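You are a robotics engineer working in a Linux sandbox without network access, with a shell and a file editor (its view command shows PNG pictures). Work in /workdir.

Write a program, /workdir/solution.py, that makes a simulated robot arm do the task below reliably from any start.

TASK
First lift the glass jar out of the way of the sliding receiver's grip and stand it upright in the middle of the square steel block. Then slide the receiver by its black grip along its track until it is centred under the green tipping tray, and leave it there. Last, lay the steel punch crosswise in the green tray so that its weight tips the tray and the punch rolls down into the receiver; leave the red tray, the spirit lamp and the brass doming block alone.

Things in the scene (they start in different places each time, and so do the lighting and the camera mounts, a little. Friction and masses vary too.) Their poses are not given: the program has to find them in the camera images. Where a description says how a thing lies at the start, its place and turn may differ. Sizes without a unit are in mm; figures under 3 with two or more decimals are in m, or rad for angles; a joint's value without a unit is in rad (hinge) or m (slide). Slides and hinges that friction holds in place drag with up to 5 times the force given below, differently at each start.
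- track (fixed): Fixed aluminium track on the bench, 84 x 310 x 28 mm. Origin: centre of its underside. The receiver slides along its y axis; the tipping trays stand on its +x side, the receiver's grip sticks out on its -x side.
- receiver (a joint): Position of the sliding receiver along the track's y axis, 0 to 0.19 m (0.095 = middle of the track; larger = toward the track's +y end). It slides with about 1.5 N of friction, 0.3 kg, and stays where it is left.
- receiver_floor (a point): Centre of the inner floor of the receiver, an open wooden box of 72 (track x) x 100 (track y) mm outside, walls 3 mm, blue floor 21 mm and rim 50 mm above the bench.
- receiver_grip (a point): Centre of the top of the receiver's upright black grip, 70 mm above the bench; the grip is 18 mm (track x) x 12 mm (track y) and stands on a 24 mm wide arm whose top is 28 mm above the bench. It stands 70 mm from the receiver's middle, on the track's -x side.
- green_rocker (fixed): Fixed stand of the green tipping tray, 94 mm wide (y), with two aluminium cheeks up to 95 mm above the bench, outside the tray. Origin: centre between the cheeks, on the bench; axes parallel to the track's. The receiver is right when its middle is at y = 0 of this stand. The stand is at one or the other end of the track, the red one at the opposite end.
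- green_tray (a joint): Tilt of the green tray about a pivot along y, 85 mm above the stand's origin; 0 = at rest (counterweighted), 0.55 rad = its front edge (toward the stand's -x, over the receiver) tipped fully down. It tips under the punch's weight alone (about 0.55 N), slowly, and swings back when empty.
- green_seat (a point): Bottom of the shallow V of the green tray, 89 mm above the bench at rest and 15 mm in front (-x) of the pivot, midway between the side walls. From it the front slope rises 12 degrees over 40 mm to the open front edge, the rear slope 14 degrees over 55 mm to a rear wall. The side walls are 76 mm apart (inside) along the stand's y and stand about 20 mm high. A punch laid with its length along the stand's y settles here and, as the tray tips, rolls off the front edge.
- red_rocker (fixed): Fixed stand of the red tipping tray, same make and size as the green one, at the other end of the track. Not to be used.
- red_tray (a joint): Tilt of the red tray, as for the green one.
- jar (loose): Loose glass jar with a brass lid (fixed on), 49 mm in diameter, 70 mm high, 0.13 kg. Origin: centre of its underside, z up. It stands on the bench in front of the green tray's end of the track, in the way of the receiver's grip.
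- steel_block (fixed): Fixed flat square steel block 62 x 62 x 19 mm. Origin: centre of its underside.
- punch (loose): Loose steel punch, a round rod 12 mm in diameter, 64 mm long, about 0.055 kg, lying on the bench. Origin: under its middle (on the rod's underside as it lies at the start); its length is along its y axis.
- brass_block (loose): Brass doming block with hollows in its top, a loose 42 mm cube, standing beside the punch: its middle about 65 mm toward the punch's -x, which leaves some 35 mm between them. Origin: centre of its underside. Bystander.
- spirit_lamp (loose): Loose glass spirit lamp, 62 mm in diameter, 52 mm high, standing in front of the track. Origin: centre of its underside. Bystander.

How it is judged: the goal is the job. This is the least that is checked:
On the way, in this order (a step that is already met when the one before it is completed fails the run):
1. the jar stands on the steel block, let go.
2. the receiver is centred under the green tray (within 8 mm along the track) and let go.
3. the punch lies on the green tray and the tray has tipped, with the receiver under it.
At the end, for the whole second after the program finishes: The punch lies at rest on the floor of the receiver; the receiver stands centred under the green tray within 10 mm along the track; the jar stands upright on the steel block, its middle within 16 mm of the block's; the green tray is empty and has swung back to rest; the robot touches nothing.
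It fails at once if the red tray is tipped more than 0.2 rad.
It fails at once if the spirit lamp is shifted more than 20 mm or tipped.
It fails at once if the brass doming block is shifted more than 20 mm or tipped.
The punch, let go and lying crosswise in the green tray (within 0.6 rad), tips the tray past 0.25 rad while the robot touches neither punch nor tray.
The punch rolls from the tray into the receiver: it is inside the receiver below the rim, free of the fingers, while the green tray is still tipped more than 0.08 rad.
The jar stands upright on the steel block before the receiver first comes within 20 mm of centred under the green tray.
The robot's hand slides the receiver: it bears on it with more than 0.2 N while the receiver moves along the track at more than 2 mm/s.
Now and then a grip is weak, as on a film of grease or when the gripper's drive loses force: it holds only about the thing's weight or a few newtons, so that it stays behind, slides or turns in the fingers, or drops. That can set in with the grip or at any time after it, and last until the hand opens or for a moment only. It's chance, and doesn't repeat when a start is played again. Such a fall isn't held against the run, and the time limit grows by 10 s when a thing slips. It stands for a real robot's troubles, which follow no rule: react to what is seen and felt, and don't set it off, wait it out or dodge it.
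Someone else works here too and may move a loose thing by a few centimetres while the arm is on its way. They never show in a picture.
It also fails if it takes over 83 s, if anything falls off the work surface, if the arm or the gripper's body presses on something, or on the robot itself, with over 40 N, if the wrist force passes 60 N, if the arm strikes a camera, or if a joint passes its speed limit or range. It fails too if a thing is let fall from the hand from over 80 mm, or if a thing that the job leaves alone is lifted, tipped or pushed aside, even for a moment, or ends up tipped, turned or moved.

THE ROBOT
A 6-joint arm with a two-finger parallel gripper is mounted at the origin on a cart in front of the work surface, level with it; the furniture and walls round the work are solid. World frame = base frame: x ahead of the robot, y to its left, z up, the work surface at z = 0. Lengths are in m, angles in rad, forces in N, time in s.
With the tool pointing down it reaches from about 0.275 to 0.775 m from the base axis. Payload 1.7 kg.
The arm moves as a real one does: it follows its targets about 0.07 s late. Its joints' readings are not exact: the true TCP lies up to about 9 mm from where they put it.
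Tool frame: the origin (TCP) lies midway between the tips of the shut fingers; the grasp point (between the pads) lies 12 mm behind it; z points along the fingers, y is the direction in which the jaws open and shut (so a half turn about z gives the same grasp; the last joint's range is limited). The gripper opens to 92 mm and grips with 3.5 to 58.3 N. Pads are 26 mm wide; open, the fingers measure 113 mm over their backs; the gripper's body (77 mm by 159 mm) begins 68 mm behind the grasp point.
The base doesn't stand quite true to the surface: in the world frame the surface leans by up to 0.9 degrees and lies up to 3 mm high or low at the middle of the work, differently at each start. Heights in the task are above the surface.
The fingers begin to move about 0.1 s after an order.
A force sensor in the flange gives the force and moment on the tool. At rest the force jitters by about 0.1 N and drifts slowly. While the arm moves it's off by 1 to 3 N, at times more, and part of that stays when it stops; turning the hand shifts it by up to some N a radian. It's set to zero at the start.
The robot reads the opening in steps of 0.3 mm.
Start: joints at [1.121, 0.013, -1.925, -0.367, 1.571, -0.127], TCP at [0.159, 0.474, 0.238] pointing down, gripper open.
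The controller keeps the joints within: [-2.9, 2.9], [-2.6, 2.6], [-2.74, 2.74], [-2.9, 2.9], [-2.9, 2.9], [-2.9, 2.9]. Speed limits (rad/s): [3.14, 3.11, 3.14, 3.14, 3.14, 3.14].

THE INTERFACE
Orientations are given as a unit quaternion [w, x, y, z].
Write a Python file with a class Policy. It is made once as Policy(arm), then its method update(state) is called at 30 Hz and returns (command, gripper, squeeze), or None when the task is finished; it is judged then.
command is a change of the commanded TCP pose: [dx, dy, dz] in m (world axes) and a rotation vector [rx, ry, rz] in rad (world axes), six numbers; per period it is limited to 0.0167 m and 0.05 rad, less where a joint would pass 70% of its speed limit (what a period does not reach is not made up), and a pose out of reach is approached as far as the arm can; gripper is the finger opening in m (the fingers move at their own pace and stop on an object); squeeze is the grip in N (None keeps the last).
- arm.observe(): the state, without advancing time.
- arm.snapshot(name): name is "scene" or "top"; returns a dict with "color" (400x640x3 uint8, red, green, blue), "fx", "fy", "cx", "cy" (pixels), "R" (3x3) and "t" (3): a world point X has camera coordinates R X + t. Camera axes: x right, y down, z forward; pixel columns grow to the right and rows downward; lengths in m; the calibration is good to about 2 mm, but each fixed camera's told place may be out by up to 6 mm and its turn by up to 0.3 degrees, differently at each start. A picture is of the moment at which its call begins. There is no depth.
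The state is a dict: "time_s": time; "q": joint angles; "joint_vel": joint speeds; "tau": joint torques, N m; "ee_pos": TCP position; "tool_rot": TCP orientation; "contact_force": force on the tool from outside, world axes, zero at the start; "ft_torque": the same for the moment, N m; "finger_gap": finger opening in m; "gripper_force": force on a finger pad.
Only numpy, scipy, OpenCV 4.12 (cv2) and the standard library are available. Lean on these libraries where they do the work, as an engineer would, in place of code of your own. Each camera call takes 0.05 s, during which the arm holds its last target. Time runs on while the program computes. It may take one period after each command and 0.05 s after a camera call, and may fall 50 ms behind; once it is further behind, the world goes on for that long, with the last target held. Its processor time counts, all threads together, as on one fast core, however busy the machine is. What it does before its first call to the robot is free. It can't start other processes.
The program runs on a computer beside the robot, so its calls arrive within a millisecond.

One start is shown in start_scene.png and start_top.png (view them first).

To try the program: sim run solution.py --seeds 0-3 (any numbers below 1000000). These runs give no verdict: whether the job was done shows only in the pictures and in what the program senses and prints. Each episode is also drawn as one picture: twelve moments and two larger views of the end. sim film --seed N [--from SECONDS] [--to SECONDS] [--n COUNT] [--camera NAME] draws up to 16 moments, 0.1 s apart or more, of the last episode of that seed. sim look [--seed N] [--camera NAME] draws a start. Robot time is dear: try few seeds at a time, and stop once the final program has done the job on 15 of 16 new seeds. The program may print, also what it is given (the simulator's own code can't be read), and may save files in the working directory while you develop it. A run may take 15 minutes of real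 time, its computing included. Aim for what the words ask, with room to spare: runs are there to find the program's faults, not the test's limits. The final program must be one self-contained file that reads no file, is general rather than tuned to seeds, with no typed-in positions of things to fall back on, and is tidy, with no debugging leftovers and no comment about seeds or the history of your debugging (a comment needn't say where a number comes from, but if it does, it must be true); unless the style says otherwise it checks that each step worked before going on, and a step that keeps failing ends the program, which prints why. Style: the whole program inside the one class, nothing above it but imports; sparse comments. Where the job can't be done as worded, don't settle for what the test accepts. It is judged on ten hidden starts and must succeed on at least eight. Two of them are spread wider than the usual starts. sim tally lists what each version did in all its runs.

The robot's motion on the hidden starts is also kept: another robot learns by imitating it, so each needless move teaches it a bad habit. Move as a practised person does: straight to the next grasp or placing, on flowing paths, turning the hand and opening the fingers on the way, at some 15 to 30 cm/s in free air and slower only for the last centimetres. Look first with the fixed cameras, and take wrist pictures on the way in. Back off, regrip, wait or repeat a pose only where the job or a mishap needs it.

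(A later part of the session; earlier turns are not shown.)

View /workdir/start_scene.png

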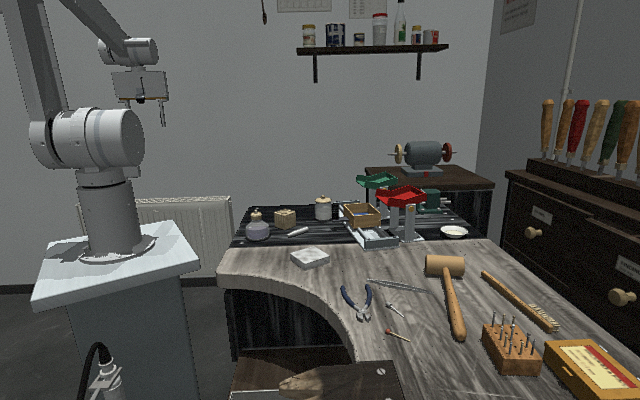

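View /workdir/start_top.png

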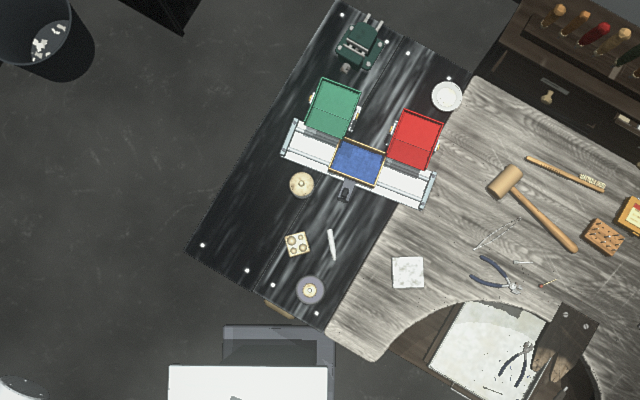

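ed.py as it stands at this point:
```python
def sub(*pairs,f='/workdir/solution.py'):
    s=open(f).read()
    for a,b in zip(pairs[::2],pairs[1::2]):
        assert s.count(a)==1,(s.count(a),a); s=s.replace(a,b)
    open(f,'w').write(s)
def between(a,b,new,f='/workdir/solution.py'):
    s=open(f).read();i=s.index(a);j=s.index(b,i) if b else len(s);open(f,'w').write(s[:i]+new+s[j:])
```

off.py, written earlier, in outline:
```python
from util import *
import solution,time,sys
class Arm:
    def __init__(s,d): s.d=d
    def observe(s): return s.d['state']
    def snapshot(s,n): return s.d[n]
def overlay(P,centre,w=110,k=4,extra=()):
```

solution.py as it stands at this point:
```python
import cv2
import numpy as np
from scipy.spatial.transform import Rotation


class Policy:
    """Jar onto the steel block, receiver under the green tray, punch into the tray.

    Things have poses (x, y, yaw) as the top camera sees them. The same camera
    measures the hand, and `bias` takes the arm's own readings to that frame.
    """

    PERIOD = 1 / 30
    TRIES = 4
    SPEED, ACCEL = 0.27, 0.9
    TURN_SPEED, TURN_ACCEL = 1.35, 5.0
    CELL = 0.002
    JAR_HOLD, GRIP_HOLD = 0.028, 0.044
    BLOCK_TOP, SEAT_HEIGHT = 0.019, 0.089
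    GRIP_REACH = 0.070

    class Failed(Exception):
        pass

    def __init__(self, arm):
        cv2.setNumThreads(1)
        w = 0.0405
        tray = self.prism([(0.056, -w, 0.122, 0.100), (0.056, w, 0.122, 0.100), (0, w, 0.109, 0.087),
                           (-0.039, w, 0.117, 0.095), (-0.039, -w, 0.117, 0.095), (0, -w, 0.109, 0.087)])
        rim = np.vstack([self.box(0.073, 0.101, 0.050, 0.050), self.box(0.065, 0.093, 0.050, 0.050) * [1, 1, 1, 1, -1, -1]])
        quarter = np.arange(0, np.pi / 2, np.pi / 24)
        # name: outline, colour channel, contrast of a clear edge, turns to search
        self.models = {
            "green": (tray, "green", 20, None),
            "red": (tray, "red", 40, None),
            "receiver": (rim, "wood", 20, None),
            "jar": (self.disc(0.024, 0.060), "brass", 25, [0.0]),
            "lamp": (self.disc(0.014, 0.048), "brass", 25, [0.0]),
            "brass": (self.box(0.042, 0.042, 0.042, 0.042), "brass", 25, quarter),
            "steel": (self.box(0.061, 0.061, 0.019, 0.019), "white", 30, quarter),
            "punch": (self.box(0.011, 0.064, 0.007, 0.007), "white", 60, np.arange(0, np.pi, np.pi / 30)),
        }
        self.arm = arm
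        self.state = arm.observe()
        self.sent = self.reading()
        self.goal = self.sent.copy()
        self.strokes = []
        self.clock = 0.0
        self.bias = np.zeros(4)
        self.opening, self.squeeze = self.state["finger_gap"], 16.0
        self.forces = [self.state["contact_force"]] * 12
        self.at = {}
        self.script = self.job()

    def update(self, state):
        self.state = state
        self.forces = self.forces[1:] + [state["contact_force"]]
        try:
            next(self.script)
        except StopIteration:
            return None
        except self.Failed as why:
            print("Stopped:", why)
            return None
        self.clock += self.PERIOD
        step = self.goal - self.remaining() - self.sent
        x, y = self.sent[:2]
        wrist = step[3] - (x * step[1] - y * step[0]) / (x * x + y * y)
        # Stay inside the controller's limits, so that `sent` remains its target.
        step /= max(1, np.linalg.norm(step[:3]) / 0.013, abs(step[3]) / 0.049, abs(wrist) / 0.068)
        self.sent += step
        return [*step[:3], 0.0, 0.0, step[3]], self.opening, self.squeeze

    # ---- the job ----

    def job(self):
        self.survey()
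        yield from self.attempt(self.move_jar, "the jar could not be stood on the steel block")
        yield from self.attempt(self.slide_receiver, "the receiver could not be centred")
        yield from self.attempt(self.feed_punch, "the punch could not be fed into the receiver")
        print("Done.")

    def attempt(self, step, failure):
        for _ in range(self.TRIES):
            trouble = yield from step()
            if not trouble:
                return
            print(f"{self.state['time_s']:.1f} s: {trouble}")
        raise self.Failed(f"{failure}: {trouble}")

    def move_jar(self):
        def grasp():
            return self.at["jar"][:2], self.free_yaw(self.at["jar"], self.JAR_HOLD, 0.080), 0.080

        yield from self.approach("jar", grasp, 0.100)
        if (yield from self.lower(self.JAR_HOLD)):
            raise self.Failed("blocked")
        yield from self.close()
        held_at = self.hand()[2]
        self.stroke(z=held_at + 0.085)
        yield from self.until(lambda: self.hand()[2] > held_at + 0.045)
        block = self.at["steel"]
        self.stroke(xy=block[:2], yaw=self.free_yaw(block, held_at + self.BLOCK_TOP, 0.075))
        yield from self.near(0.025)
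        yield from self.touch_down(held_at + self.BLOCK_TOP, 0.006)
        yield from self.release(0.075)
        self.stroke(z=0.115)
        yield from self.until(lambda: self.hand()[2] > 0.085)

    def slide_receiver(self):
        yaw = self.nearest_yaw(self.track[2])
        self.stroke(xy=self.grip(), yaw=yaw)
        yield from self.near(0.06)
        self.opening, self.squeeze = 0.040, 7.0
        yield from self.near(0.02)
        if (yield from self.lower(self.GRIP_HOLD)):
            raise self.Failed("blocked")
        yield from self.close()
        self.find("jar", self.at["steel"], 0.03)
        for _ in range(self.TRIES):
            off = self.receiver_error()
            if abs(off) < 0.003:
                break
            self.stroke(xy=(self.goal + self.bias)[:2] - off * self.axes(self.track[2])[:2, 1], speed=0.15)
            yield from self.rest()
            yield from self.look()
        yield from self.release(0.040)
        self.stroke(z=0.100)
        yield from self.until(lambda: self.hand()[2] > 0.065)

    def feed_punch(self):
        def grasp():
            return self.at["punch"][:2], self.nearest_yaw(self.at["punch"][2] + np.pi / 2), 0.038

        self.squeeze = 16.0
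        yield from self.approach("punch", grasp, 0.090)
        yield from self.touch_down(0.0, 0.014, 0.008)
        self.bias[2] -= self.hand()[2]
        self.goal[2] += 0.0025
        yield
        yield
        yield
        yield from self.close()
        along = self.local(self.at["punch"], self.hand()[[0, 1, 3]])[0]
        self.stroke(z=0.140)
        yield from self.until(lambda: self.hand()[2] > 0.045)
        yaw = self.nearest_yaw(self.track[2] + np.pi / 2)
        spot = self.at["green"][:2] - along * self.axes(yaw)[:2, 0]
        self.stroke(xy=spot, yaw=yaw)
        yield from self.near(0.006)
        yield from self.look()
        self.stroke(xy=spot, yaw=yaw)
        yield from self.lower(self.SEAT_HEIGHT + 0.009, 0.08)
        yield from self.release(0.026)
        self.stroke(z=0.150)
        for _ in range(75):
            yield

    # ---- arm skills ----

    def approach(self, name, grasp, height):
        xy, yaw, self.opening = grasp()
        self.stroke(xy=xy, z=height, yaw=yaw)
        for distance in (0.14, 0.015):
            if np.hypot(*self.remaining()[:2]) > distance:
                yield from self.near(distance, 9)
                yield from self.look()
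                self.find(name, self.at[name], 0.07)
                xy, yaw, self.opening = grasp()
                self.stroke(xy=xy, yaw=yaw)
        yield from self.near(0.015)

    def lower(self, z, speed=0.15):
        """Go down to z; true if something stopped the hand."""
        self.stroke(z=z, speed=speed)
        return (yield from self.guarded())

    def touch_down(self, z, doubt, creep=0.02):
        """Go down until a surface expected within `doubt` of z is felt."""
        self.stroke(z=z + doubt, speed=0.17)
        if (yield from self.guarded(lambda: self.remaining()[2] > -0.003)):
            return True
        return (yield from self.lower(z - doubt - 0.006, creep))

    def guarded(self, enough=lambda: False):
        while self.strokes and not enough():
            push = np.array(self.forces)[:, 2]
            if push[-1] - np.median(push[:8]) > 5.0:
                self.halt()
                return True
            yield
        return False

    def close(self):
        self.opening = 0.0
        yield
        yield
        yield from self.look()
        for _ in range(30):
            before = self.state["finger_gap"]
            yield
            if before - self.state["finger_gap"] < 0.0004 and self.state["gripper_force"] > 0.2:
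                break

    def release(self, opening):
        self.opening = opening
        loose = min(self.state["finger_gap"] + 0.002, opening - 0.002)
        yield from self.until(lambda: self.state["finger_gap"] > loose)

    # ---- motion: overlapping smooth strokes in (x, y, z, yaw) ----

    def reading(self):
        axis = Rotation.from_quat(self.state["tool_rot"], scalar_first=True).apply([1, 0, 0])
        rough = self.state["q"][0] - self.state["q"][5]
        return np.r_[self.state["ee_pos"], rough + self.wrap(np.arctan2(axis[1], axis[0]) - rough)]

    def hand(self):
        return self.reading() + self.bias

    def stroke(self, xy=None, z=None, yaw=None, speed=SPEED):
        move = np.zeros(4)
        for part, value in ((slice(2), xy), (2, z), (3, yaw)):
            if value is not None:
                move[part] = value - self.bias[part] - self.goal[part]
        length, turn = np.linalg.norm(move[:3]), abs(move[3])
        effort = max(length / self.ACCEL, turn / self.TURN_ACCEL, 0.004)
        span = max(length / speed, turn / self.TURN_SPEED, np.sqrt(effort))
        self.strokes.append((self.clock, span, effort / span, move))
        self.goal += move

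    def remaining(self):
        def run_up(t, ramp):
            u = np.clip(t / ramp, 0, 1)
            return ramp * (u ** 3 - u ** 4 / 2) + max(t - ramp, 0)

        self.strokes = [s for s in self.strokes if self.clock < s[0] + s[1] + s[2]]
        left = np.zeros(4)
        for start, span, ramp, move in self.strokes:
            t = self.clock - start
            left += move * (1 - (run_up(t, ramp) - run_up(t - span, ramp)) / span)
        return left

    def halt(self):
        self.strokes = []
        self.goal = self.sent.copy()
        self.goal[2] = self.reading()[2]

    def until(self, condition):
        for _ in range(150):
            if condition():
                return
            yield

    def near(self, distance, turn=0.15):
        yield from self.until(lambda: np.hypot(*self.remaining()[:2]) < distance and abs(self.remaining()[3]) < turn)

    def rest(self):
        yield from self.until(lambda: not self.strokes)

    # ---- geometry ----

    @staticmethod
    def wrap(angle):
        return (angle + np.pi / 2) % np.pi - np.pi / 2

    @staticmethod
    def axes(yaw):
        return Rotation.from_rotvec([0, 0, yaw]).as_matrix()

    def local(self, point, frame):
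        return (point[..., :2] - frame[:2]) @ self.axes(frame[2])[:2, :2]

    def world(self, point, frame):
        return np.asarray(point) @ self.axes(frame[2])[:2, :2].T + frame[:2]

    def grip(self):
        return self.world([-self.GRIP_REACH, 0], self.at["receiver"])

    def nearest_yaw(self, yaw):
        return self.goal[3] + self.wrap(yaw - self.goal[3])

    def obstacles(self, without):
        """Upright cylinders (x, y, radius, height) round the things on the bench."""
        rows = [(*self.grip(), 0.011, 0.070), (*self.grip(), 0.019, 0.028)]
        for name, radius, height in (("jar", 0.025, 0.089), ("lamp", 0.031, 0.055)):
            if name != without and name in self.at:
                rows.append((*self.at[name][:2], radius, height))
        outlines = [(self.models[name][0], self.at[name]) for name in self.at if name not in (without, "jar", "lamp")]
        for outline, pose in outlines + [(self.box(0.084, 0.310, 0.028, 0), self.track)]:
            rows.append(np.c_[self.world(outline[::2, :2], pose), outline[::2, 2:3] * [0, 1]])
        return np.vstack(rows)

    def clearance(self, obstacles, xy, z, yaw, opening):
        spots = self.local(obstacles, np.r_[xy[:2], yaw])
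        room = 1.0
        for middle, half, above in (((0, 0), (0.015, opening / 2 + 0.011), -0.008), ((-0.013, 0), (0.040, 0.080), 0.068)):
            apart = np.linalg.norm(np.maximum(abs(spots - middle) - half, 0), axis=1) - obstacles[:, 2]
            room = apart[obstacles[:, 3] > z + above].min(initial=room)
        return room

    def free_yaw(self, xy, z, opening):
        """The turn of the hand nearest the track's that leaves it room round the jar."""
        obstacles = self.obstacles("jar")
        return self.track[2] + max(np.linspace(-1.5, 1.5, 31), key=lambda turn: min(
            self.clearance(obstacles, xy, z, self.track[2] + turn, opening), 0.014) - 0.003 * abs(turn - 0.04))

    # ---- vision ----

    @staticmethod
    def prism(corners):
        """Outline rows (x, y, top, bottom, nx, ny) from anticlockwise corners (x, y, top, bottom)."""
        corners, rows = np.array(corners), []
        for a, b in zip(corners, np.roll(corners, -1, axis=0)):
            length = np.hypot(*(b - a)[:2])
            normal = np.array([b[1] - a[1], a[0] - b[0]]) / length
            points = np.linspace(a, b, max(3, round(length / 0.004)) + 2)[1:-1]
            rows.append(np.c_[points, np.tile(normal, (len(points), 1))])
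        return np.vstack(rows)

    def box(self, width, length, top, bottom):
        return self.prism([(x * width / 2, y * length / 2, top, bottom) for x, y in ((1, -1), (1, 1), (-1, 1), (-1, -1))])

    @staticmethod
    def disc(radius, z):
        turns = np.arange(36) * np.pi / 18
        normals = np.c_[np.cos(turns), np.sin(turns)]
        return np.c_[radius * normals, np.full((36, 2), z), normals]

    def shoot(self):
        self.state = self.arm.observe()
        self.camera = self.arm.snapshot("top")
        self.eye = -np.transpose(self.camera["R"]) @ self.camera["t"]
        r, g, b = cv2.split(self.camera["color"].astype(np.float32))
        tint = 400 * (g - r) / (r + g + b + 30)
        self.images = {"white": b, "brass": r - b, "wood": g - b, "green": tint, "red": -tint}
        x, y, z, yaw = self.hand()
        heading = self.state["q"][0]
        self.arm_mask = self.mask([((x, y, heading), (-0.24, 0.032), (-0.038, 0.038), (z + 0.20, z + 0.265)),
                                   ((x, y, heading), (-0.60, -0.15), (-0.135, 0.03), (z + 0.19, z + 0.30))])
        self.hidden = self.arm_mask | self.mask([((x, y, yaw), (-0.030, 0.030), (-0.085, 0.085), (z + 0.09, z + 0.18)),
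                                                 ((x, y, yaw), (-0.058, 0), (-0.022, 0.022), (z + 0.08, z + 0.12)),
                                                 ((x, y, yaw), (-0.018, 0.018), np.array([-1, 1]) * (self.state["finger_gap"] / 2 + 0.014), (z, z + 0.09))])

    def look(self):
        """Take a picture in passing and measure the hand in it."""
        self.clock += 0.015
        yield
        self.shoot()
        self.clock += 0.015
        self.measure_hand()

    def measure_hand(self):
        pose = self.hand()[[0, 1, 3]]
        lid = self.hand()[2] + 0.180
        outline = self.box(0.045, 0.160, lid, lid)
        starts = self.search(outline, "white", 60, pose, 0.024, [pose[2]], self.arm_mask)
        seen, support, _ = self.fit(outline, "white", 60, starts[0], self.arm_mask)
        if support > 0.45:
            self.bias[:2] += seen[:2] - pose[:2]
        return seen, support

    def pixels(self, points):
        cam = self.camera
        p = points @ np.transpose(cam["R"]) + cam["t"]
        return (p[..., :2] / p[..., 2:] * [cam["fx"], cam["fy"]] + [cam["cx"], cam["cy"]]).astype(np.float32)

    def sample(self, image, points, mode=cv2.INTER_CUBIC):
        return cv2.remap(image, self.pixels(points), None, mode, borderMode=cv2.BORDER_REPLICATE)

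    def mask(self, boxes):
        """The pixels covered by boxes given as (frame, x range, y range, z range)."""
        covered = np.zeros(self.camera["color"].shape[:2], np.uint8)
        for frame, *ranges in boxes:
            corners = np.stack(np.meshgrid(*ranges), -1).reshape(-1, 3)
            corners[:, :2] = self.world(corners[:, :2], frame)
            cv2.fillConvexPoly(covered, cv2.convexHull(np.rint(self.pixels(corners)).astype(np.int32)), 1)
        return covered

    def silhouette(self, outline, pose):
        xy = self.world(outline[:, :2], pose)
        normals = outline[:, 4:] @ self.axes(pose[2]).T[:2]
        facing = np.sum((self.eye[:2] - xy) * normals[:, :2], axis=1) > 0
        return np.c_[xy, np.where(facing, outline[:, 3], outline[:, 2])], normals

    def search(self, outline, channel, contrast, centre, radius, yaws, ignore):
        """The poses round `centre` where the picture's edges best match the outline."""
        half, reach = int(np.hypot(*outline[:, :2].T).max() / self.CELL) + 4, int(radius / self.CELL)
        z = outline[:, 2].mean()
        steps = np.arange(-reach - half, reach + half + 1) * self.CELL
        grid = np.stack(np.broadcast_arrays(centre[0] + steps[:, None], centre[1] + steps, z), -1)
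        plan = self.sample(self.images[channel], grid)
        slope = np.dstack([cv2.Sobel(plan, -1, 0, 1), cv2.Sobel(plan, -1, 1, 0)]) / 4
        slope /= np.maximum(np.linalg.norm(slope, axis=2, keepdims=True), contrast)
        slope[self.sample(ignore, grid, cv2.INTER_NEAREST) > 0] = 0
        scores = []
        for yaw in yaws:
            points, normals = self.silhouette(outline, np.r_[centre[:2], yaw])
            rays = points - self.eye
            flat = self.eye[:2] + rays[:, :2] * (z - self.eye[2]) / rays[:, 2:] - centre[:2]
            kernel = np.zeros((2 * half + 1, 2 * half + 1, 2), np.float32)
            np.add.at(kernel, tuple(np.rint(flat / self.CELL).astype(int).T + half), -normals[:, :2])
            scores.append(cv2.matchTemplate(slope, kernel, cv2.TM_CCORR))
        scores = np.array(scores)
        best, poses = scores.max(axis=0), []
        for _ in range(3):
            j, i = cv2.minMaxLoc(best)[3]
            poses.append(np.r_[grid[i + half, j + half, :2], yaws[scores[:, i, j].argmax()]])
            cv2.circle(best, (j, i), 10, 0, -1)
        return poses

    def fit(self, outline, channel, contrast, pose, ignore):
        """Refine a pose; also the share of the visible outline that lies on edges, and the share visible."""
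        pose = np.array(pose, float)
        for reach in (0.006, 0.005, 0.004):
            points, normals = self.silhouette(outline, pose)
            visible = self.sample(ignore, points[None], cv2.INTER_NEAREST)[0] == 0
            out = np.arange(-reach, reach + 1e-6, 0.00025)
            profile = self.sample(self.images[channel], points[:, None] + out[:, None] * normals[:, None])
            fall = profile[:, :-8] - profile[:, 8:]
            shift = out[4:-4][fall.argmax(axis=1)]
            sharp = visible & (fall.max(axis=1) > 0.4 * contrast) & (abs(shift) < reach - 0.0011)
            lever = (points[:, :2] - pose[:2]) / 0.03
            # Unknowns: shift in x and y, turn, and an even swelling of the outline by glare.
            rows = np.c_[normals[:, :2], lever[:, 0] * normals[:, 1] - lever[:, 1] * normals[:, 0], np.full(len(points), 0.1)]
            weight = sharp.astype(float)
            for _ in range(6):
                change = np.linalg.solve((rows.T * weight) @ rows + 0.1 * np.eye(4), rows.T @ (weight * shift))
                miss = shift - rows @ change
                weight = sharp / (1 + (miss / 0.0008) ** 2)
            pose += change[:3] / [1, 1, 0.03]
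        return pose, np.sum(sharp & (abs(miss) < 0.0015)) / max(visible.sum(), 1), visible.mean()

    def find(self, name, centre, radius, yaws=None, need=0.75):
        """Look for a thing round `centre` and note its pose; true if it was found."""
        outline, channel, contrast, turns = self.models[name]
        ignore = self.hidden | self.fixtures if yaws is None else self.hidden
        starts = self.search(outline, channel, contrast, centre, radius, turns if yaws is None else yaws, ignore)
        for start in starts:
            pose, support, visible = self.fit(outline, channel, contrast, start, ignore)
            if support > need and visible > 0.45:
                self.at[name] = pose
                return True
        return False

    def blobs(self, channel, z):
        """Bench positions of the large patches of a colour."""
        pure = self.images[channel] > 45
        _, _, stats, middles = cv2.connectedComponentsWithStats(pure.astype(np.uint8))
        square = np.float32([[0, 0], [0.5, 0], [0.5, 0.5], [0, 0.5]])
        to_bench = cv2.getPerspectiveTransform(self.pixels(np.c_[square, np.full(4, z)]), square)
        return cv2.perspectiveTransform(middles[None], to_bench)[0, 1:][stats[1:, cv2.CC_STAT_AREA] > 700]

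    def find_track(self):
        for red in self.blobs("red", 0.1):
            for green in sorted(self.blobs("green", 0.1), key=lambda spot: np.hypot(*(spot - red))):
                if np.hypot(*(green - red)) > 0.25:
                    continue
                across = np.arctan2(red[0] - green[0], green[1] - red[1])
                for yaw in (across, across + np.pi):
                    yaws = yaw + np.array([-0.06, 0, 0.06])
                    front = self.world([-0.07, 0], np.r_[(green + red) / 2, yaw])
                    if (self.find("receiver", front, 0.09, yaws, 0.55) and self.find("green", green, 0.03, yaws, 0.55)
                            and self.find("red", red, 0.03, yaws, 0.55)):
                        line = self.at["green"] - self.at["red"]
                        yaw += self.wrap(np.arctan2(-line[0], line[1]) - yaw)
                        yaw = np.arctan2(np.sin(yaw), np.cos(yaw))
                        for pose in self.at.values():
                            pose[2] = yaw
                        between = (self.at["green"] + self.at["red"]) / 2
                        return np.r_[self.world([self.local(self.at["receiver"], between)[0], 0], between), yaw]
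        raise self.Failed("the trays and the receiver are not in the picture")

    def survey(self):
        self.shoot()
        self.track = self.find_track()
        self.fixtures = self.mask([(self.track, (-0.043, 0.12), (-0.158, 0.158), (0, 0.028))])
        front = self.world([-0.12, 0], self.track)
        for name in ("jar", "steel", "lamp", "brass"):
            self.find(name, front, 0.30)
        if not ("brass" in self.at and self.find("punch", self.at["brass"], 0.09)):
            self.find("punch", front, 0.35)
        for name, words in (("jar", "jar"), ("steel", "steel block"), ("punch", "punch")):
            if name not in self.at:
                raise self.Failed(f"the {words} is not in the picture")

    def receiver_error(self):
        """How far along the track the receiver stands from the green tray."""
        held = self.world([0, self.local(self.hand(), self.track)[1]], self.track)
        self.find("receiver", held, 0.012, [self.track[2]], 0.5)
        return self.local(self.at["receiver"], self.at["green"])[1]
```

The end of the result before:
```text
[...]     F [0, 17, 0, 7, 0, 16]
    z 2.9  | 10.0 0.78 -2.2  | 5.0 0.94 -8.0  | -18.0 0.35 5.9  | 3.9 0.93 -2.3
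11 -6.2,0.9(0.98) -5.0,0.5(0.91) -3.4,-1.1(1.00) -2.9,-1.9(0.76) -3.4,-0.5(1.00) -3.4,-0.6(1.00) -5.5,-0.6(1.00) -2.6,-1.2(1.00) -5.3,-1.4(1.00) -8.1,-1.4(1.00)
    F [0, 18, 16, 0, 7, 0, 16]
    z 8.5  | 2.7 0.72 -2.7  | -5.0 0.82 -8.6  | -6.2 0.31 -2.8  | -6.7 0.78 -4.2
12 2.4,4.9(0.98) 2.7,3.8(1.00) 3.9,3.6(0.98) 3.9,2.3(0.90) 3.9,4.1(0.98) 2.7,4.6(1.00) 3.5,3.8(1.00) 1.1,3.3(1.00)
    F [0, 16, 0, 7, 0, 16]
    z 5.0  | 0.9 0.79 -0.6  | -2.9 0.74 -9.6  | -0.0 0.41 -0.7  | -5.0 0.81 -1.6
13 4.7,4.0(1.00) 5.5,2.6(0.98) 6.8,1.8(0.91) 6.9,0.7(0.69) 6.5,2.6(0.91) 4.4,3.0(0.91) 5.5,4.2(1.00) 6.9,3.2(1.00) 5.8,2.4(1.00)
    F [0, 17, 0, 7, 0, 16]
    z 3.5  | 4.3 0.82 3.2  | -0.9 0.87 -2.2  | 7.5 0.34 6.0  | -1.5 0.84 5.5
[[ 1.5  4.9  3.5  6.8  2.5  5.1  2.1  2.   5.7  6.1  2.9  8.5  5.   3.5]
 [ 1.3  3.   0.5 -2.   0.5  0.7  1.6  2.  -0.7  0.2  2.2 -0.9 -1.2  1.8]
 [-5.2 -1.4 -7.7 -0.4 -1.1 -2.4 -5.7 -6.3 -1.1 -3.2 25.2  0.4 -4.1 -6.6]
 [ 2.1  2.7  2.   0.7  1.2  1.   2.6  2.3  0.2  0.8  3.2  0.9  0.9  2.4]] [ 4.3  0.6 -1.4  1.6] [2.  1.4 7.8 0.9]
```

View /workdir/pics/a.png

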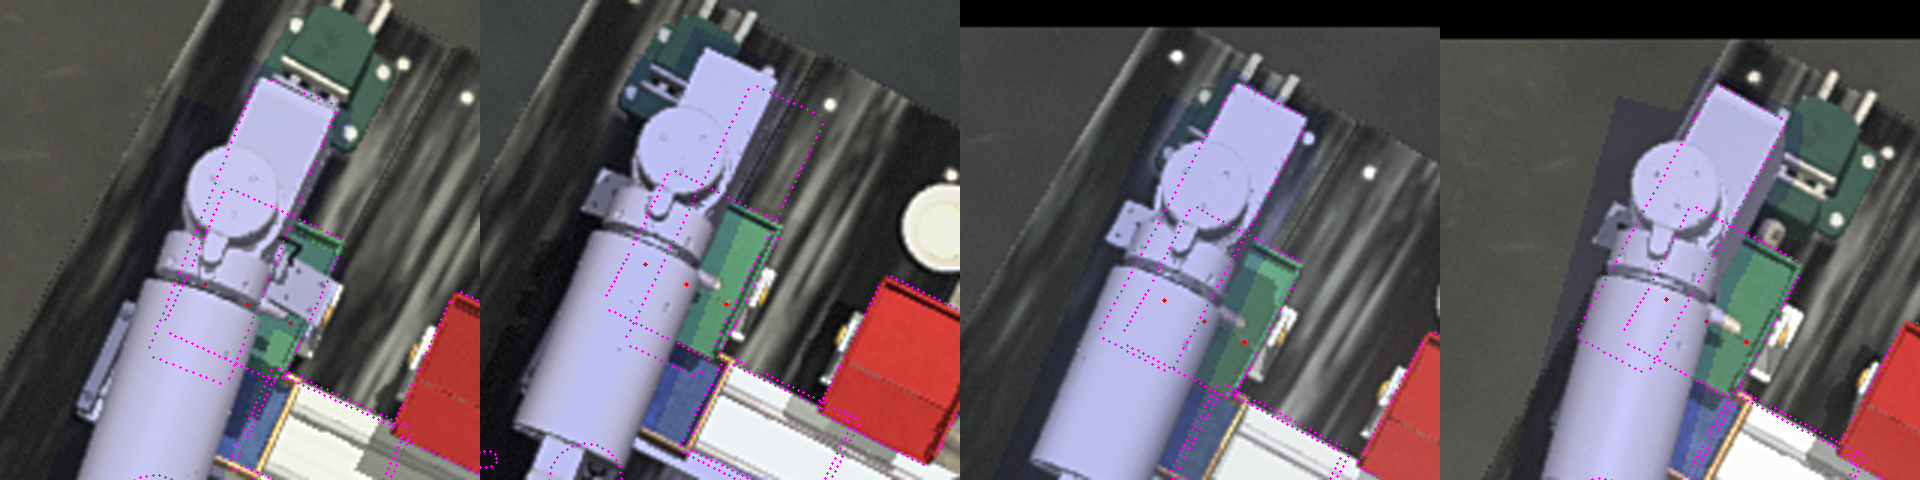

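```bash
cd /workdir; python3 - <<'E'
from ed import *
between('    # ---- the job','    # ---- motion','''    # ---- the job: each step returns what went wrong, or None ----

    def job(self):
        self.survey()
        for step in (self.move_jar, self.slide_receiver, self.feed_punch):
            for _ in range(self.TRIES):
                trouble = yield from step()
                if not trouble:
                    break
                print(f"At {self.state['time_s']:.1f} s: {trouble}.")
            else:
                raise self.Failed(f"{self.TRIES} tries failed; in the last, {trouble}")
        print("Done: jar on the block, receiver under the green tray, punch in the receiver.")

    def move_jar(self):
        block = self.at["steel"]
        yield from self.approach("jar", self.jar_grasp, 0.092)
        floor = self.floor_under(self.at["jar"])
        if (yield from self.descend(floor + self.JAR_HOLD)):
            return (yield from self.recover("jar", "the fingers met something on the way down to the jar"))
        if not (yield from self.close(0.049, 16.0)):
            return (yield from self.recover("jar", "the fingers missed the jar"))
        hold = self.hand()[2] - floor
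        self.stroke(z=hold + 0.088)
        yield from self.until(lambda: self.hand()[2] > floor + hold + 0.018 or self.lost())
        if not self.lost():
            self.stroke(xy=block[:2], yaw=self.free_yaw(block, hold + self.BLOCK_TOP, 0.072))
            yield from self.until(lambda: self.within(0.030) or self.lost())
        if not self.lost():
            yield from self.descend(hold + self.BLOCK_TOP, doubt=0.003, creep=0.016, rebound=0.0003)
        if self.lost():
            return (yield from self.recover("jar", "the jar slipped from the fingers"))
        yield from self.let_go(0.072, 0.110)
        yield from self.until(lambda: self.hand()[2] > 0.072)
        self.stroke(xy=self.grip(), yaw=self.nearest_yaw(self.track[2]))
        yield from self.until(lambda: self.within(0.015) and self.hand()[2] > 0.100)
        self.opening = 0.040
        yield from self.look()
        self.refresh()
        if not self.find("jar", block, 0.03):
            yield from self.seek("jar")
        if self.distance(self.at["jar"], block) > 0.011:
            return "the jar is not in the middle of the block"

    def slide_receiver(self):
        self.opening = 0.040
        self.stroke(xy=self.grip(), yaw=self.nearest_yaw(self.track[2]))
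        yield from self.until(lambda: self.within(0.020))
        if (yield from self.descend(self.GRIP_HOLD)):
            trouble = "the fingers met something on the way down to the grip"
        elif not (yield from self.close(0.012, 8.0)):
            trouble = "the fingers missed the receiver's grip"
        else:
            trouble = yield from self.pull_receiver()
        yield from self.let_go(0.038, 0.105)
        yield from self.until(lambda: self.hand()[2] > 0.058)
        if trouble:
            yield from self.uncover(self.at["receiver"], 0.05)
            self.find_receiver(self.track, 0.11)
        return trouble

    def pull_receiver(self):
        # The squeeze is light, so the pads give before the stiff arm can strain the track.
        off = self.local(self.hand(), self.at["green"])[1]
        for _ in range(self.TRIES):
            self.stroke(xy=self.world([0, -off], np.r_[self.hand()[:2], self.track[2]]), speed=0.15)
            yield from self.until(self.settled)
            yield from self.look()
            held = self.world([0, self.local(self.hand(), self.track)[1]], self.track)
            if not self.find_receiver(held, 0.024):
                return "the receiver did not come along"
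            off = self.local(self.at["receiver"], self.at["green"])[1]
            if abs(off) < 0.0035:
                self.refresh()
                self.measure_height()
                return None
        return "the receiver is not centred under the green tray"

    def feed_punch(self):
        tray = self.at["green"]
        yield from self.approach("punch", self.punch_grasp, 0.082)
        floor = self.floor_under(self.at["punch"])
        doubt = self.height_doubt
        touched = yield from self.descend(floor, doubt=doubt, creep=0.008)
        if not touched or self.hand()[2] > floor + doubt + 0.002:
            self.height_doubt = self.HEIGHT_DOUBT
            return (yield from self.recover("punch", "the fingers did not reach the surface beside the punch"))
        self.bias[2] += floor - self.hand()[2]
        yield
        if not (yield from self.close(0.012, 13.0)):
            return (yield from self.recover("punch", "the fingers missed the punch"))
        along = self.local(self.at["punch"], self.hand()[[0, 1, 3]])[0]
        yaw = self.nearest_yaw(self.track[2] + np.pi / 2, tray)
        clear = 0.018 if self.distance(self.hand(), tray) > 0.15 else 0.105
        self.stroke(z=0.138)
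        yield from self.until(lambda: self.hand()[2] > clear or self.lost())
        if not self.lost():
            self.stroke(xy=self.world([-along, 0], np.r_[tray[:2], yaw]), yaw=yaw)
            yield from self.until(lambda: self.within(0.010, 0.05) or self.lost())
        if not self.lost():
            # The tray would tip under a touch, so the fingertips stop just above its slopes.
            touched = yield from self.descend(self.SEAT_HEIGHT + 0.007)
            if touched and self.hand()[2] > self.SEAT_HEIGHT + 0.013 and not self.lost():
                yield from self.put_back(floor, along)
                return (yield from self.recover("punch", "the punch caught on the tray's wall"))
        if self.lost() and np.any(abs(self.local(self.hand(), tray)) > 0.025):
            return (yield from self.recover("punch", "the punch slipped from the fingers"))
        yield from self.let_go(0.026, 0.170)
        yield from self.until(lambda: self.hand()[2] > 0.120)
        yield from self.uncover(self.at["receiver"], 0.025)
        if not (yield from self.punch_arrives()):
            return (yield from self.recover("punch", "the punch did not roll into the receiver"))

    def put_back(self, floor, along):
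        spot = self.at["punch"]
        yaw = self.nearest_yaw(spot[2] + np.pi / 2, spot)
        self.stroke(z=0.138)
        yield from self.until(self.settled)
        self.stroke(xy=self.world([-along, 0], np.r_[spot[:2], yaw]), yaw=yaw)
        yield from self.until(lambda: self.within(0.010))
        yield from self.descend(floor + 0.0025, doubt=0.003, creep=0.008, rebound=0.0005)

    def punch_arrives(self):
        """Watch until the punch lies still in the receiver and the tray is back at rest."""
        outline, channel, contrast, _ = self.models["green"]
        before = None
        for _ in range(20):
            now = self.punch_in_receiver()
            tray, support, _ = self.fit(outline, channel, contrast, self.at["green"], self.hidden)
            level = support > 0.7 and self.distance(tray, self.at["green"]) < 0.002
            if level and now is not None and before is not None and self.distance(now, before) < 0.0005:
                return True
            before = now
            yield from self.pause(0.3)
            self.shoot()
        if before is not None:
            raise self.Failed("the punch is in the receiver, but it or the tray does not come to rest")
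        return False

    # ---- arm skills ----

    def approach(self, name, grasp, height):
        """Swoop to `height` above a loose thing, checking as late as possible that it is still there."""
        def aim(z):
            xy, yaw, self.opening = grasp()
            self.stroke(xy=xy, z=max(z, self.headroom(xy)), yaw=yaw)

        def in_view(pose):
            points, _ = self.silhouette(self.models[name][0], self.at[name])
            return self.uncovered(self.cover(pose)[1], points).mean() > 0.7

        for _ in range(self.TRIES):
            aim(height + 0.023)
            if in_view(self.sent + self.bias):
                yield from self.until(lambda: self.within(0.07, np.inf) or not in_view(self.sent + self.bias))
                yield from self.look()
                self.refresh()
                aim(height + 0.023)
            yield from self.until(lambda: self.within(0.06, 0.4))
            aim(height)
            yield from self.until(lambda: self.within(0.012))
            if not self.disturbed(name):
                return
            print(f"At {self.state['time_s']:.1f} s: the {name} seems to have been moved.")
            yield from self.seek(name)
        raise self.Failed(f"the {name} does not stay in its place")

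    def descend(self, z, doubt=0.0, creep=0.025, rebound=0.0025):
        """Go down to z, slowing on the way; with `doubt`, creep on to feel for a surface. True on contact."""
        speed, bottom = 0.0, z - (doubt + 0.006 if doubt else 0.0)
        while not self.lost():
            height = self.goal[2] + self.bias[2]
            push = self.pushes[-1] - np.median(self.pushes[:8])
            if push > (3.0 if 0 < speed <= creep else 5.5):
                self.strokes = []
                self.goal = np.r_[self.sent[:2], self.reading()[2] + rebound, self.sent[3]]
                return True
            if height <= bottom + 1e-6:
                break
            speed = min(speed + self.ACCEL * self.PERIOD, 0.17, max(creep, 5.0 * (height - z - doubt)))
            self.goal[2] -= min(speed * self.PERIOD, height - bottom)
            yield
        return False

    def close(self, width, squeeze):
        """Shut the fingers, measuring the hand meanwhile; true if they hold something of this width."""
        self.opening, self.squeeze = 0.0, squeeze
        yield from self.pause(0.07)
        yield from self.look()
        for _ in range(40):
            before = self.state["finger_gap"]
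            yield
            gap = self.state["finger_gap"]
            if before - gap < 0.0002 and (self.state["gripper_force"] > 0.1 or gap < width + 0.001):
                break
        self.held = width if abs(gap - width) < 0.002 + 0.1 * width else 0.0
        return self.held > 0

    def lost(self):
        return self.state["finger_gap"] < 0.7 * self.held

    def let_go(self, opening, height):
        self.opening, self.held = opening, 0.0
        loose = min(self.state["finger_gap"] + 0.0005, opening - 0.002)
        yield from self.until(lambda: self.state["finger_gap"] > loose)
        self.stroke(z=height)

    def recover(self, name, trouble):
        """Stop, free the hand and find the thing again; hands `trouble` back."""
        self.brake()
        opening = min(max(self.opening, self.state["finger_gap"] + 0.008, self.held + 0.014), 0.092)
        yield from self.let_go(opening, self.HIGH)
        yield from self.seek(name)
        return trouble

    def seek(self, name):
        """Get the arm out of the top camera's way and find a thing wherever it now rests."""
        front = self.world([-0.12, 0], self.track)
        for spot, radius in ((self.hand(), 0.06), (front, 0.19)):
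            yield from self.uncover(spot, radius)
            for _ in range(10):
                before = self.at[name]
                inside = self.punch_in_receiver() if name == "punch" else None
                if inside is not None and self.distance(inside, spot) < radius:
                    self.at[name] = inside
                elif not (self.find(name, before, 0.08, shown=0.8) or self.find(name, front, 0.35, shown=0.8)):
                    break
                if self.distance(before, self.at[name]) < 0.001:
                    self.side_views[name] = []
                    return
                yield from self.pause(0.2)
                self.shoot()
        raise self.Failed(f"the {name} is nowhere to be seen" + (" standing upright" if name == "jar" else ""))

    def uncover(self, spot, radius):
        """Swing the arm aside just far enough for the top camera to see round `spot`, and look."""
        points = self.disc(radius, 0.02)[:, :3] + np.r_[spot[:2], 0]
        points = np.vstack([points, (points + points.mean(axis=0)) / 2])
        pose = self.goal + self.bias
        pose[2] = max(pose[2], self.HIGH)
        for swing in sorted(np.arange(-0.9, 0.91, 0.03), key=abs):
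            xy = self.world(pose[:2], np.r_[0, 0, swing])
            if self.uncovered(self.cover(np.r_[xy, pose[2], pose[3] + swing])[1], points).all():
                break
        self.stroke(z=pose[2])
        yield from self.until(lambda: self.hand()[2] > 0.10)
        self.stroke(xy=xy, yaw=pose[3] + swing)
        yield from self.until(self.settled)
        self.shoot()

''')
between('    def halt(self)','    # ---- geometry','''    def brake(self):
        """Let every stroke run out as soon as it smoothly can."""
        now = self.goal - self.remaining()
        for i, (start, span, ramp, move) in enumerate(self.strokes):
            short = np.clip(self.clock - start, 1e-3, span)
            self.strokes[i] = (start, short, ramp, move * short / span)
        self.goal = now + self.remaining()

    def within(self, distance, turn=0.15):
        left = self.goal - self.sent
        return np.hypot(*left[:2]) < distance and abs(left[3]) < turn

    def settled(self):
        return not self.strokes and np.abs(self.state["joint_vel"]).max() < 0.05

    def until(self, condition):
        deadline = self.clock + 8.0
        while not condition():
            if self.clock > deadline:
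                raise self.Failed("the arm or the gripper does not follow its commands")
            yield

    def pause(self, seconds):
        for _ in range(round(seconds / self.PERIOD)):
            yield

''')
between('    def grip(self)','    # ---- vision','''    @staticmethod
    def distance(a, b):
        return np.hypot(a[0] - b[0], a[1] - b[1])

    @staticmethod
    def heading(xy):
        """The first joint's angle with the hand at xy."""
        return np.arctan2(xy[1], xy[0]) - np.arcsin(0.063 / np.hypot(xy[0], xy[1]))

    def grip(self):
        return self.world([-self.GRIP_REACH, 0], self.at["receiver"])

    def floor_under(self, spot):
        for name, half, height in (("steel", 0.031, self.BLOCK_TOP), ("receiver", (0.036, 0.050), self.RECEIVER_FLOOR)):
            if name in self.at and np.all(abs(self.local(spot, self.at[name])) < half):
                return height
        return 0.0

    def yaws_like(self, yaw, xy):
        """The half turns of a yaw that the last joint can take at xy."""
        return [turn for turn in self.wrap(yaw) + np.pi * np.arange(-1, 2) if abs(self.heading(xy) - turn) < 2.7]

    def nearest_yaw(self, yaw, xy=None):
        return min(self.yaws_like(yaw, self.goal if xy is None else xy), key=lambda turn: abs(turn - self.goal[3]))

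    def obstacles(self, without):
        """Upright cylinders (x, y, radius, height) round the things on the bench."""
        rows = [(*self.grip(), 0.011, 0.070), (*self.grip(), 0.019, 0.028)]
        round_things = {"jar": (0.025, 0.089), "lamp": (0.031, 0.055)}
        for name, pose in {**self.at, "track": self.track}.items():
            if name == without:
                continue
            if name in round_things:
                rows.append((*pose[:2], *round_things[name]))
            else:
                outline = self.box(0.084, 0.310, 0.028) if name == "track" else self.models[name][0]
                rows.append(np.c_[self.world(outline[:, :2], pose), outline[:, 2:3] * [0, 1]])
        return np.vstack(rows)

    def clearance(self, obstacles, xy, z, yaw, opening):
        """Sideways room round the fingers, the gripper's body and the housing on its side."""
        spots = self.local(obstacles, np.r_[xy[:2], yaw])
        room = 1.0
        for middle, half, above in (((0, 0), (0.015, opening / 2 + 0.011), -0.008), ((0, 0), (0.025, 0.080), 0.085),
                                    ((-0.038, 0), (0.016, 0.018), 0.072)):
            apart = np.linalg.norm(np.maximum(abs(spots - middle) - half, 0), axis=1) - obstacles[:, 2]
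            room = apart[obstacles[:, 3] > z + above].min(initial=room)
        return room

    def headroom(self, xy):
        """The fingertip height that clears the trays on the straight way to xy."""
        way = np.linspace(self.hand()[:2], xy, 30)
        close = any(np.all(abs(self.local(way, self.at[name])) < 0.09, axis=1).any() for name in ("green", "red"))
        return self.HIGH if close else 0.0

    def free_yaw(self, xy, z, opening):
        """The turn of the hand nearest the track's that leaves it room round the jar."""
        obstacles, square = self.obstacles("jar"), self.wrap(self.track[2])
        return square + max(np.linspace(-1.5, 1.5, 31), key=lambda turn: min(
            self.clearance(obstacles, xy, z, square + turn, opening), 0.011) - abs(0.003 * turn) + 0.001 * turn)

    def jar_grasp(self):
        jar = self.at["jar"]
        return jar[:2], self.free_yaw(jar, self.floor_under(jar) + self.JAR_HOLD, 0.076), 0.076

    def punch_grasp(self):
        """The grasp across the punch with room for the fingers and the least turning, on to the tray."""
        punch, obstacles, options = self.at["punch"], self.obstacles("punch"), []
        floor = self.floor_under(punch)
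        for yaw in self.yaws_like(punch[2] + np.pi / 2, punch):
            onward = min(abs(yaw - end) for end in self.yaws_like(self.track[2] + np.pi / 2, self.at["green"]))
            for shift in (0.0, -0.014, 0.014):
                xy = self.world([0, shift], punch)
                for opening in (0.038, 0.030, 0.022):
                    room = min(self.clearance(obstacles, xy, floor, yaw, opening), opening / 2 - 0.006)
                    merit = room - 0.5 * abs(shift) - 0.001 * (abs(yaw - self.goal[3]) + onward)
                    options.append((merit, room, xy, yaw, opening))
        _, room, *grasp = max(options, key=lambda option: (option[1] > 0.002, option[0]))
        if room <= 0.002:
            raise self.Failed("there is no room for the fingers beside the punch")
        return grasp

''')
between('    def box(self','    @staticmethod\n    def disc','''    def box(self, width, length, z):
        return self.prism([(x * width / 2, y * length / 2, z, z) for x, y in ((1, -1), (1, 1), (-1, 1), (-1, -1))])

''')
between('    def shoot(self)','    def silhouette','''    def corners(self, frame, *ranges):
        points = np.stack(np.meshgrid(*ranges), -1).reshape(-1, 3)
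        return np.c_[self.world(points[:, :2], frame), points[:, 2]]

    @staticmethod
    def pixels(camera, points):
        p = points @ np.transpose(camera["R"]) + camera["t"]
        return np.float32(p[..., :2] / p[..., 2:] * [camera["fx"], camera["fy"]] + [camera["cx"], camera["cy"]])

    def on_plane(self, pixels, z):
        square = np.float32([[0, 0], [0.5, 0], [0.5, 0.5], [0, 0.5]])
        to_plane = cv2.getPerspectiveTransform(self.pixels(self.camera, np.c_[square, np.full(4, z)]), square)
        return cv2.perspectiveTransform(np.float64(pixels)[None], to_plane)[0]

    def sample(self, image, points, mode=cv2.INTER_CUBIC):
        return cv2.remap(image, self.pixels(self.camera, points), None, mode, borderMode=cv2.BORDER_REPLICATE)

    def mask(self, *boxes):
        """The top camera's pixels covered by boxes given as (frame, x range, y range, z range)."""
        covered = np.zeros(self.camera["color"].shape[:2], np.uint8)
        for box in boxes:
            hull = cv2.convexHull(np.int32(np.rint(self.pixels(self.camera, self.corners(*box)))))
            cv2.fillConvexPoly(covered, hull, 1)
        return covered

    def uncovered(self, mask, points):
        return self.sample(mask, points[None], cv2.INTER_NEAREST)[0] == 0

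    def cover(self, pose):
        """What the arm hides with the hand at a pose: its links alone, and with the gripper."""
        x, y, z, yaw = pose
        link, tool, half = (x, y, self.heading(pose)), (x, y, yaw), self.state["finger_gap"] / 2 + 0.014
        links = self.mask((link, (-0.24, 0.032), (-0.036, 0.036), (z + 0.21, z + 0.265)),
                          (link, (-0.60, -0.15), (-0.135, 0.03), (z + 0.19, z + 0.30)))
        return links, links | self.mask((tool, (-0.027, 0.027), (-0.084, 0.084), (z + 0.09, z + 0.18)),
                                        (tool, (-0.058, 0), (-0.022, 0.022), (z + 0.08, z + 0.12)),
                                        (tool, (-0.018, 0.018), (-half, half), (z, z + 0.09)))

    def shoot(self):
        self.state = self.arm.observe()
        self.camera = self.arm.snapshot("top")
        self.eye = -np.transpose(self.camera["R"]) @ self.camera["t"]
        r, g, b = cv2.split(np.float32(self.camera["color"]))
        tint = 400 * (g - r) / (r + g + b + 30)
        self.images = {"white": b, "brass": r - b, "wood": g - b, "green": tint, "red": -tint}
        self.behind_links, self.hidden = self.cover(self.hand())

    def look(self):
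        """Take a picture in passing and measure the hand in it."""
        # The target is held during the call, so the steps either side of it are made longer.
        self.clock += 0.015
        yield
        self.shoot()
        self.clock += 0.015
        self.measure_hand()

    def measure_hand(self):
        """Correct the sideways bias from the top face of the gripper's body."""
        pose = start = self.hand()[[0, 1, 3]]
        outline = self.box(0.045, 0.160, self.hand()[2] + 0.180)
        if not self.hand_seen:
            start = self.search(outline, "white", 60, pose, 0.024, [pose[2]], self.behind_links)[0]
        seen, support, _ = self.fit(outline, "white", 60, start, self.behind_links)
        if support > 0.75 and (not self.hand_seen or self.distance(seen, pose) < 0.005):
            self.bias[:2] += seen[:2] - pose[:2]
            self.hand_seen = True

''')
between('    def find(self','    def find_track','''    def find(self, name, centre, radius, yaws=None, shown=0.5):
        """Look for a thing round `centre` and note its pose; `yaws` is for parts of the track's assembly."""
        outline, channel, contrast, turns = self.models[name]
        if yaws is None:
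            yaws, ignore, need = turns, self.hidden | self.fixtures, 0.78
        else:
            ignore, need = self.hidden, 0.55
        if name == "jar":
            outline = outline + self.floor_under(centre) * np.array([0, 0, 1, 1, 0, 0])
        for start in self.search(outline, channel, contrast, centre, radius, yaws, ignore):
            pose, support, visible = self.fit(outline, channel, contrast, start, ignore)
            if support > need and visible > (shown if yaws is turns else 0.2):
                self.at[name] = pose
                return True
        return False

    def find_receiver(self, centre, radius):
        found = self.find("receiver", centre, radius, [self.track[2]])
        along = self.local(self.at["receiver"], self.track)[1]
        self.at["receiver"] = np.r_[self.world([0, along], self.track), self.track[2]]
        return found

    def refresh(self):
        """Follow any loose thing whose place is in view and that no longer stands in it."""
        for name in self.at.keys() & {"jar", "punch", "brass", "lamp"}:
            outline, channel, contrast, _ = self.models[name]
            before = self.at[name]
            pose, support, visible = self.fit(outline, channel, contrast, before, self.hidden | self.fixtures)
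            if visible < 0.5:
                continue
            if support < 0.7 or self.distance(pose, before) > 0.002:
                self.find(name, before, 0.07)
            elif name == "punch":
                # Shifted lengthwise, the punch still matches most of its outline.
                self.find(name, before, 0.026)
            if self.distance(before, self.at[name]) > 0.004:
                self.side_views[name] = []

    def punch_in_receiver(self):
        """The pose of the grey bar on the receiver's blue floor, or None."""
        r, g, b = cv2.split(np.float32(self.camera["color"]))
        inside = self.mask((self.at["receiver"], (-0.032, 0.032), (-0.045, 0.045), (0.040,))) > self.hidden
        grey = inside & (b < 1.2 * r) & (b > 0.72 * r) & (g < 1.15 * r) & (g > 60)
        rows, columns = np.nonzero(cv2.morphologyEx(np.uint8(grey), cv2.MORPH_OPEN, np.ones((3, 3))))
        if len(rows) < 40:
            return None
        points = self.on_plane(np.c_[columns, rows], self.RECEIVER_FLOOR + 0.006)
        dx, dy, x, y = cv2.fitLine(np.float32(points), cv2.DIST_L2, 0, 0.01, 0.01).ravel()
        return np.array([x, y, np.arctan2(-dx, dy)], float)

    def blobs(self, channel, z):
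        """Where the large patches of a colour are."""
        _, _, stats, middles = cv2.connectedComponentsWithStats(np.uint8(self.images[channel] > 45))
        return self.on_plane(middles, z)[1:][stats[1:, cv2.CC_STAT_AREA] > 700]

''')
between('    def receiver_error',None,'''    # ---- the scene camera: heights, and things the hand hides from above ----

    def side_match(self, camera, image, points):
        """Match a convex shape near where it should be: (pixel shift, rise in m), or None."""
        spots, reach = self.pixels(camera, points), 8
        corner = np.floor(spots.min(axis=0)).astype(int) - 4
        size = np.ceil(spots.max(axis=0)).astype(int) + 5 - corner
        shape = np.zeros(size[::-1] * 4, np.float32)
        cv2.fillConvexPoly(shape, cv2.convexHull(np.int32(np.rint((spots - corner + 0.5) * 4 - 0.5))), 1)
        shape = cv2.resize(shape, tuple(size), interpolation=cv2.INTER_AREA)
        patch = cv2.getRectSubPix(image, tuple(size + 2 * reach), tuple(corner + (size - 1) / 2))
        scores = cv2.matchTemplate(patch, shape, cv2.TM_CCOEFF_NORMED)
        _, score, _, peak = cv2.minMaxLoc(cv2.resize(scores, None, fx=9, fy=9, interpolation=cv2.INTER_LANCZOS4))
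        shift = (np.array(peak) - 4) / 9 - reach
        if score < 0.58 or abs(shift).max() > reach - 1:
            return None
        rows_per_metre = np.mean(self.pixels(camera, points + [0, 0, 0.01]) - spots, axis=0)[1] / 0.01
        return shift, shift[1] / rows_per_metre

    def register_side(self):
        """Tie the scene camera to the top one by the jar's lid."""
        camera = self.arm.snapshot("scene")
        self.side_views = {"jar": [camera], "punch": [camera]}
        r, g, b = cv2.split(np.float32(camera["color"]))
        lid = np.vstack([self.disc(0.024, 0.056), self.disc(0.024, 0.059), self.disc(0.004, 0.068)])[:, :3]
        self.side_offset = self.side_match(camera, (r - b) / (r + g + b + 30), lid + np.r_[self.at["jar"][:2], 0])

    def measure_height(self):
        """Correct the height bias from the black housing on the gripper's side."""
        camera, hand = self.arm.snapshot("scene"), self.hand()
        outline, _ = self.silhouette(self.models["punch"][0], self.at["punch"])
        if self.uncovered(self.hidden, outline).mean() > 0.5:
            self.side_views["punch"].append(camera)
        ball = np.vstack([self.disc(0.012 * np.cos(a), 0.012 * np.sin(a))[:, :3] for a in np.linspace(-1.4, 1.4, 9)])
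        ball += np.r_[self.world([-0.038, 0], hand[[0, 1, 3]]), hand[2] + 0.0946]
        housing = self.side_match(camera, -np.float32(camera["color"][..., 1]), ball)
        if housing and self.side_offset and abs(self.bias[2] + housing[1] - self.side_offset[1]) < self.HEIGHT_DOUBT:
            self.bias[2] += housing[1] - self.side_offset[1]
            self.height_doubt = 0.004

    def likeness(self, name, camera):
        """How well the edges at a thing's place agree with an earlier picture of it, up to 1."""
        if name == "jar":
            points = self.corners(self.at[name], (-0.02, 0.02), (-0.02, 0.02), (0.01, 0.062))
        else:
            points = self.corners(self.at[name], (-0.008, 0.008), (-0.034, 0.034), (-0.002, 0.014))
        spots = self.pixels(camera, points) + (self.side_offset[0] if self.side_offset else 0)
        region = cv2.fillConvexPoly(np.zeros_like(self.hidden), cv2.convexHull(np.int32(np.rint(spots))), 1) > 0

        def edges(view):
            shade = np.log(cv2.GaussianBlur(np.float32(view["color"][..., 1]), (0, 0), 0.7) + 20)
            slope = np.c_[cv2.Sobel(shade, -1, 1, 0)[region], cv2.Sobel(shade, -1, 0, 1)[region]]
            slope /= np.maximum(np.linalg.norm(slope, axis=1, keepdims=True), 1.0)
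            return slope.ravel() / max(np.linalg.norm(slope), 1e-6)

        now = edges(camera)
        return max(now @ edges(view) for view in self.side_views[name])

    def disturbed(self, name):
        return bool(self.side_views[name]) and self.likeness(name, self.arm.snapshot("scene")) < 0.6
''')
sub('''                raise self.Failed(f"the {words} is not in the picture")
''','''                raise self.Failed(f"the {words} is not in the picture")
        self.register_side()
''','self.mask([(self.track, (-0.043, 0.12), (-0.158, 0.158), (0, 0.028))])','self.mask((self.track, (-0.043, 0.12), (-0.158, 0.158), (0, 0.028)))',
'''                    if (self.find("receiver", front, 0.09, yaws, 0.55) and self.find("green", green, 0.03, yaws, 0.55)
                            and self.find("red", red, 0.03, yaws, 0.55)):''','''                    if (self.find("receiver", front, 0.10, yaws) and self.find("green", green, 0.05, yaws)
                            and self.find("red", red, 0.05, yaws)):''',
'visible = self.sample(ignore, points[None], cv2.INTER_NEAREST)[0] == 0','visible = self.uncovered(ignore, points)',
'''        rim = np.vstack([self.box(0.073, 0.101, 0.050, 0.050), self.box(0.065, 0.093, 0.050, 0.050)''','''        rim = np.vstack([self.box(0.073, 0.101, 0.050), self.box(0.065, 0.093, 0.050)''',
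'0.042, 0.042, 0.042, 0.042','0.042, 0.042, 0.042','0.019, 0.019','0.019','0.007, 0.007','0.007',
'''        self.forces = [self.state["contact_force"]] * 12
        self.at = {}
''','''        self.held = 0.0
        self.pushes = [0.0] * 12
        self.hand_seen = False
        self.height_doubt = self.HEIGHT_DOUBT
        self.at = {}
''','self.forces = self.forces[1:] + [state["contact_force"]]','self.pushes = self.pushes[1:] + [state["contact_force"][2]]',
'''    BLOCK_TOP, SEAT_HEIGHT = 0.019, 0.089
''','''    BLOCK_TOP, RECEIVER_FLOOR, SEAT_HEIGHT = 0.019, 0.021, 0.089
    HIGH = 0.145
    HEIGHT_DOUBT = 0.014
''','# ---- vision ----','# ---- the top camera ----',
'''        tray = self.prism([(0.056, -w, 0.122, 0.100), (0.056, w, 0.122, 0.100), (0, w, 0.109, 0.087),
                           (-0.039, w, 0.117, 0.095), (-0.039, -w, 0.117, 0.095), (0, -w, 0.109, 0.087)])
''','''        tray = self.prism([(0.056, -w, 0.122, 0.100), (0.056, w, 0.122, 0.100), (0, w, 0.109, 0.087),
                           (-0.039, w, 0.117, 0.095), (-0.039, -w, 0.117, 0.095), (0, -w, 0.109, 0.087)])
        tray[tray[:, 4] < -0.9, 2] = 0.098  # the front edge has no wall
''')
E
cat > t3.py <<'E'
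from off import *
for s in range(14):
    d=load(f'z{s}')['pics'];A=Arm(d[0]);P=solution.Policy(A);P.survey();lj=P.likeness('jar',d[2]['scene']);l0=P.likeness('punch',d[-4]['scene'])
    def moved(n,c,sh):
        return P.likeness(n,dict(c,color=np.roll(c['color'],sh,(0,1))))
    mj=[moved('jar',d[2]['scene'],x) for x in((0,8),(3,0))]
    # false matches with the true thing masked out
    fp=[]
    for n in('punch','jar','steel'):
        o,ch,ct,t=P.models[n];ig=P.fixtures|P.mask((P.at[n],(-.035,.035),(-.04,.04),(0,.06)))
        fp.append(max([r[1] for r in (P.fit(o,ch,ct,x,ig) for x in P.search(o,ch,ct,P.world([-.12,0],P.track),.35,t,ig)) if r[2]>.5],default=0))
    A.d=d[5];P.bias[:2]=d[6]['bias'][:2];P.shoot();t=time.process_time();P.refresh();t=time.process_time()-t;P.measure_height()
    print(s,'jar %.2f'%lj,np.round(mj,2),'punch %.2f %.2f'%(l0,P.likeness('punch',d[-4]['scene'])),len(P.side_views['punch']),'zerr %.1f'%((P.bias[2]-d[-1]['bias'][2])*1e3),P.height_doubt,'false',np.round(fp,2),'t %.3f'%t)
E
OMP_NUM_THREADS=1 python3 t3.py; for s in $(seq 200 239); do sim look --seed $s --camera top >/dev/null; done
```

```text
0 jar 0.61 [-0.12  0.29] punch 0.62 0.76 2 zerr 0.9 0.004 false [0.84 0.53 0.65] t 0.029
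1 jar 0.98 [0.08 0.23] punch 0.87 0.87 1 zerr 1.5 0.004 false [0.86 0.47 0.7 ] t 0.004
2 jar 0.88 [0.29 0.25] punch 0.99 0.99 2 zerr 0.8 0.004 false [0.84 0.44 0.65] t 0.030
3 jar 0.53 [0.02 0.43] punch 0.83 0.83 2 zerr -1.1 0.004 false [0.89 0.39 0.63] t 0.029
4 jar 0.83 [-0.23  0.33] punch 0.64 0.64 1 zerr -0.0 0.004 false [0.84 0.39 0.65] t 0.004
5 jar 0.69 [0.04 0.22] punch 0.69 0.79 2 zerr -0.4 0.004 false [0.79 0.42 0.65] t 0.037
6 jar 0.92 [0.12 0.26] punch 0.93 0.93 2 zerr 1.2 0.004 false [0.86 0.36 0.52] t 0.038
7 jar 0.65 [-0.12  0.26] punch 0.56 0.83 2 zerr 0.8 0.004 false [0.86 0.36 0.62] t 0.029
8 jar 0.75 [-0.16  0.31] punch 0.89 0.89 2 zerr -1.6 0.004 false [0.88 0.39 0.65] t 0.046
9 jar 0.97 [0.26 0.21] punch 0.97 0.99 2 zerr -0.7 0.004 false [0.84 0.42 0.73] t 0.038
10 jar 0.79 [-0.07  0.34] punch 0.16 0.16 1 zerr 2.0 0.004 false [0.87 0.53 0.52] t 0.006
11 jar 0.96 [-0.09  0.33] punch 0.98 0.96 2 zerr -0.9 0.004 false [0.92 0.58 0.55] t 0.028
12 jar 0.90 [-0.24  0.22] punch 0.49 0.76 2 zerr -0.6 0.004 false [0.84 0.53 0.62] t 0.028
13 jar 0.77 [-0.03  0.39] punch 0.76 0.76 2 zerr 0.9 0.004 false [0.84 0.39 0.65] t 0.027
```

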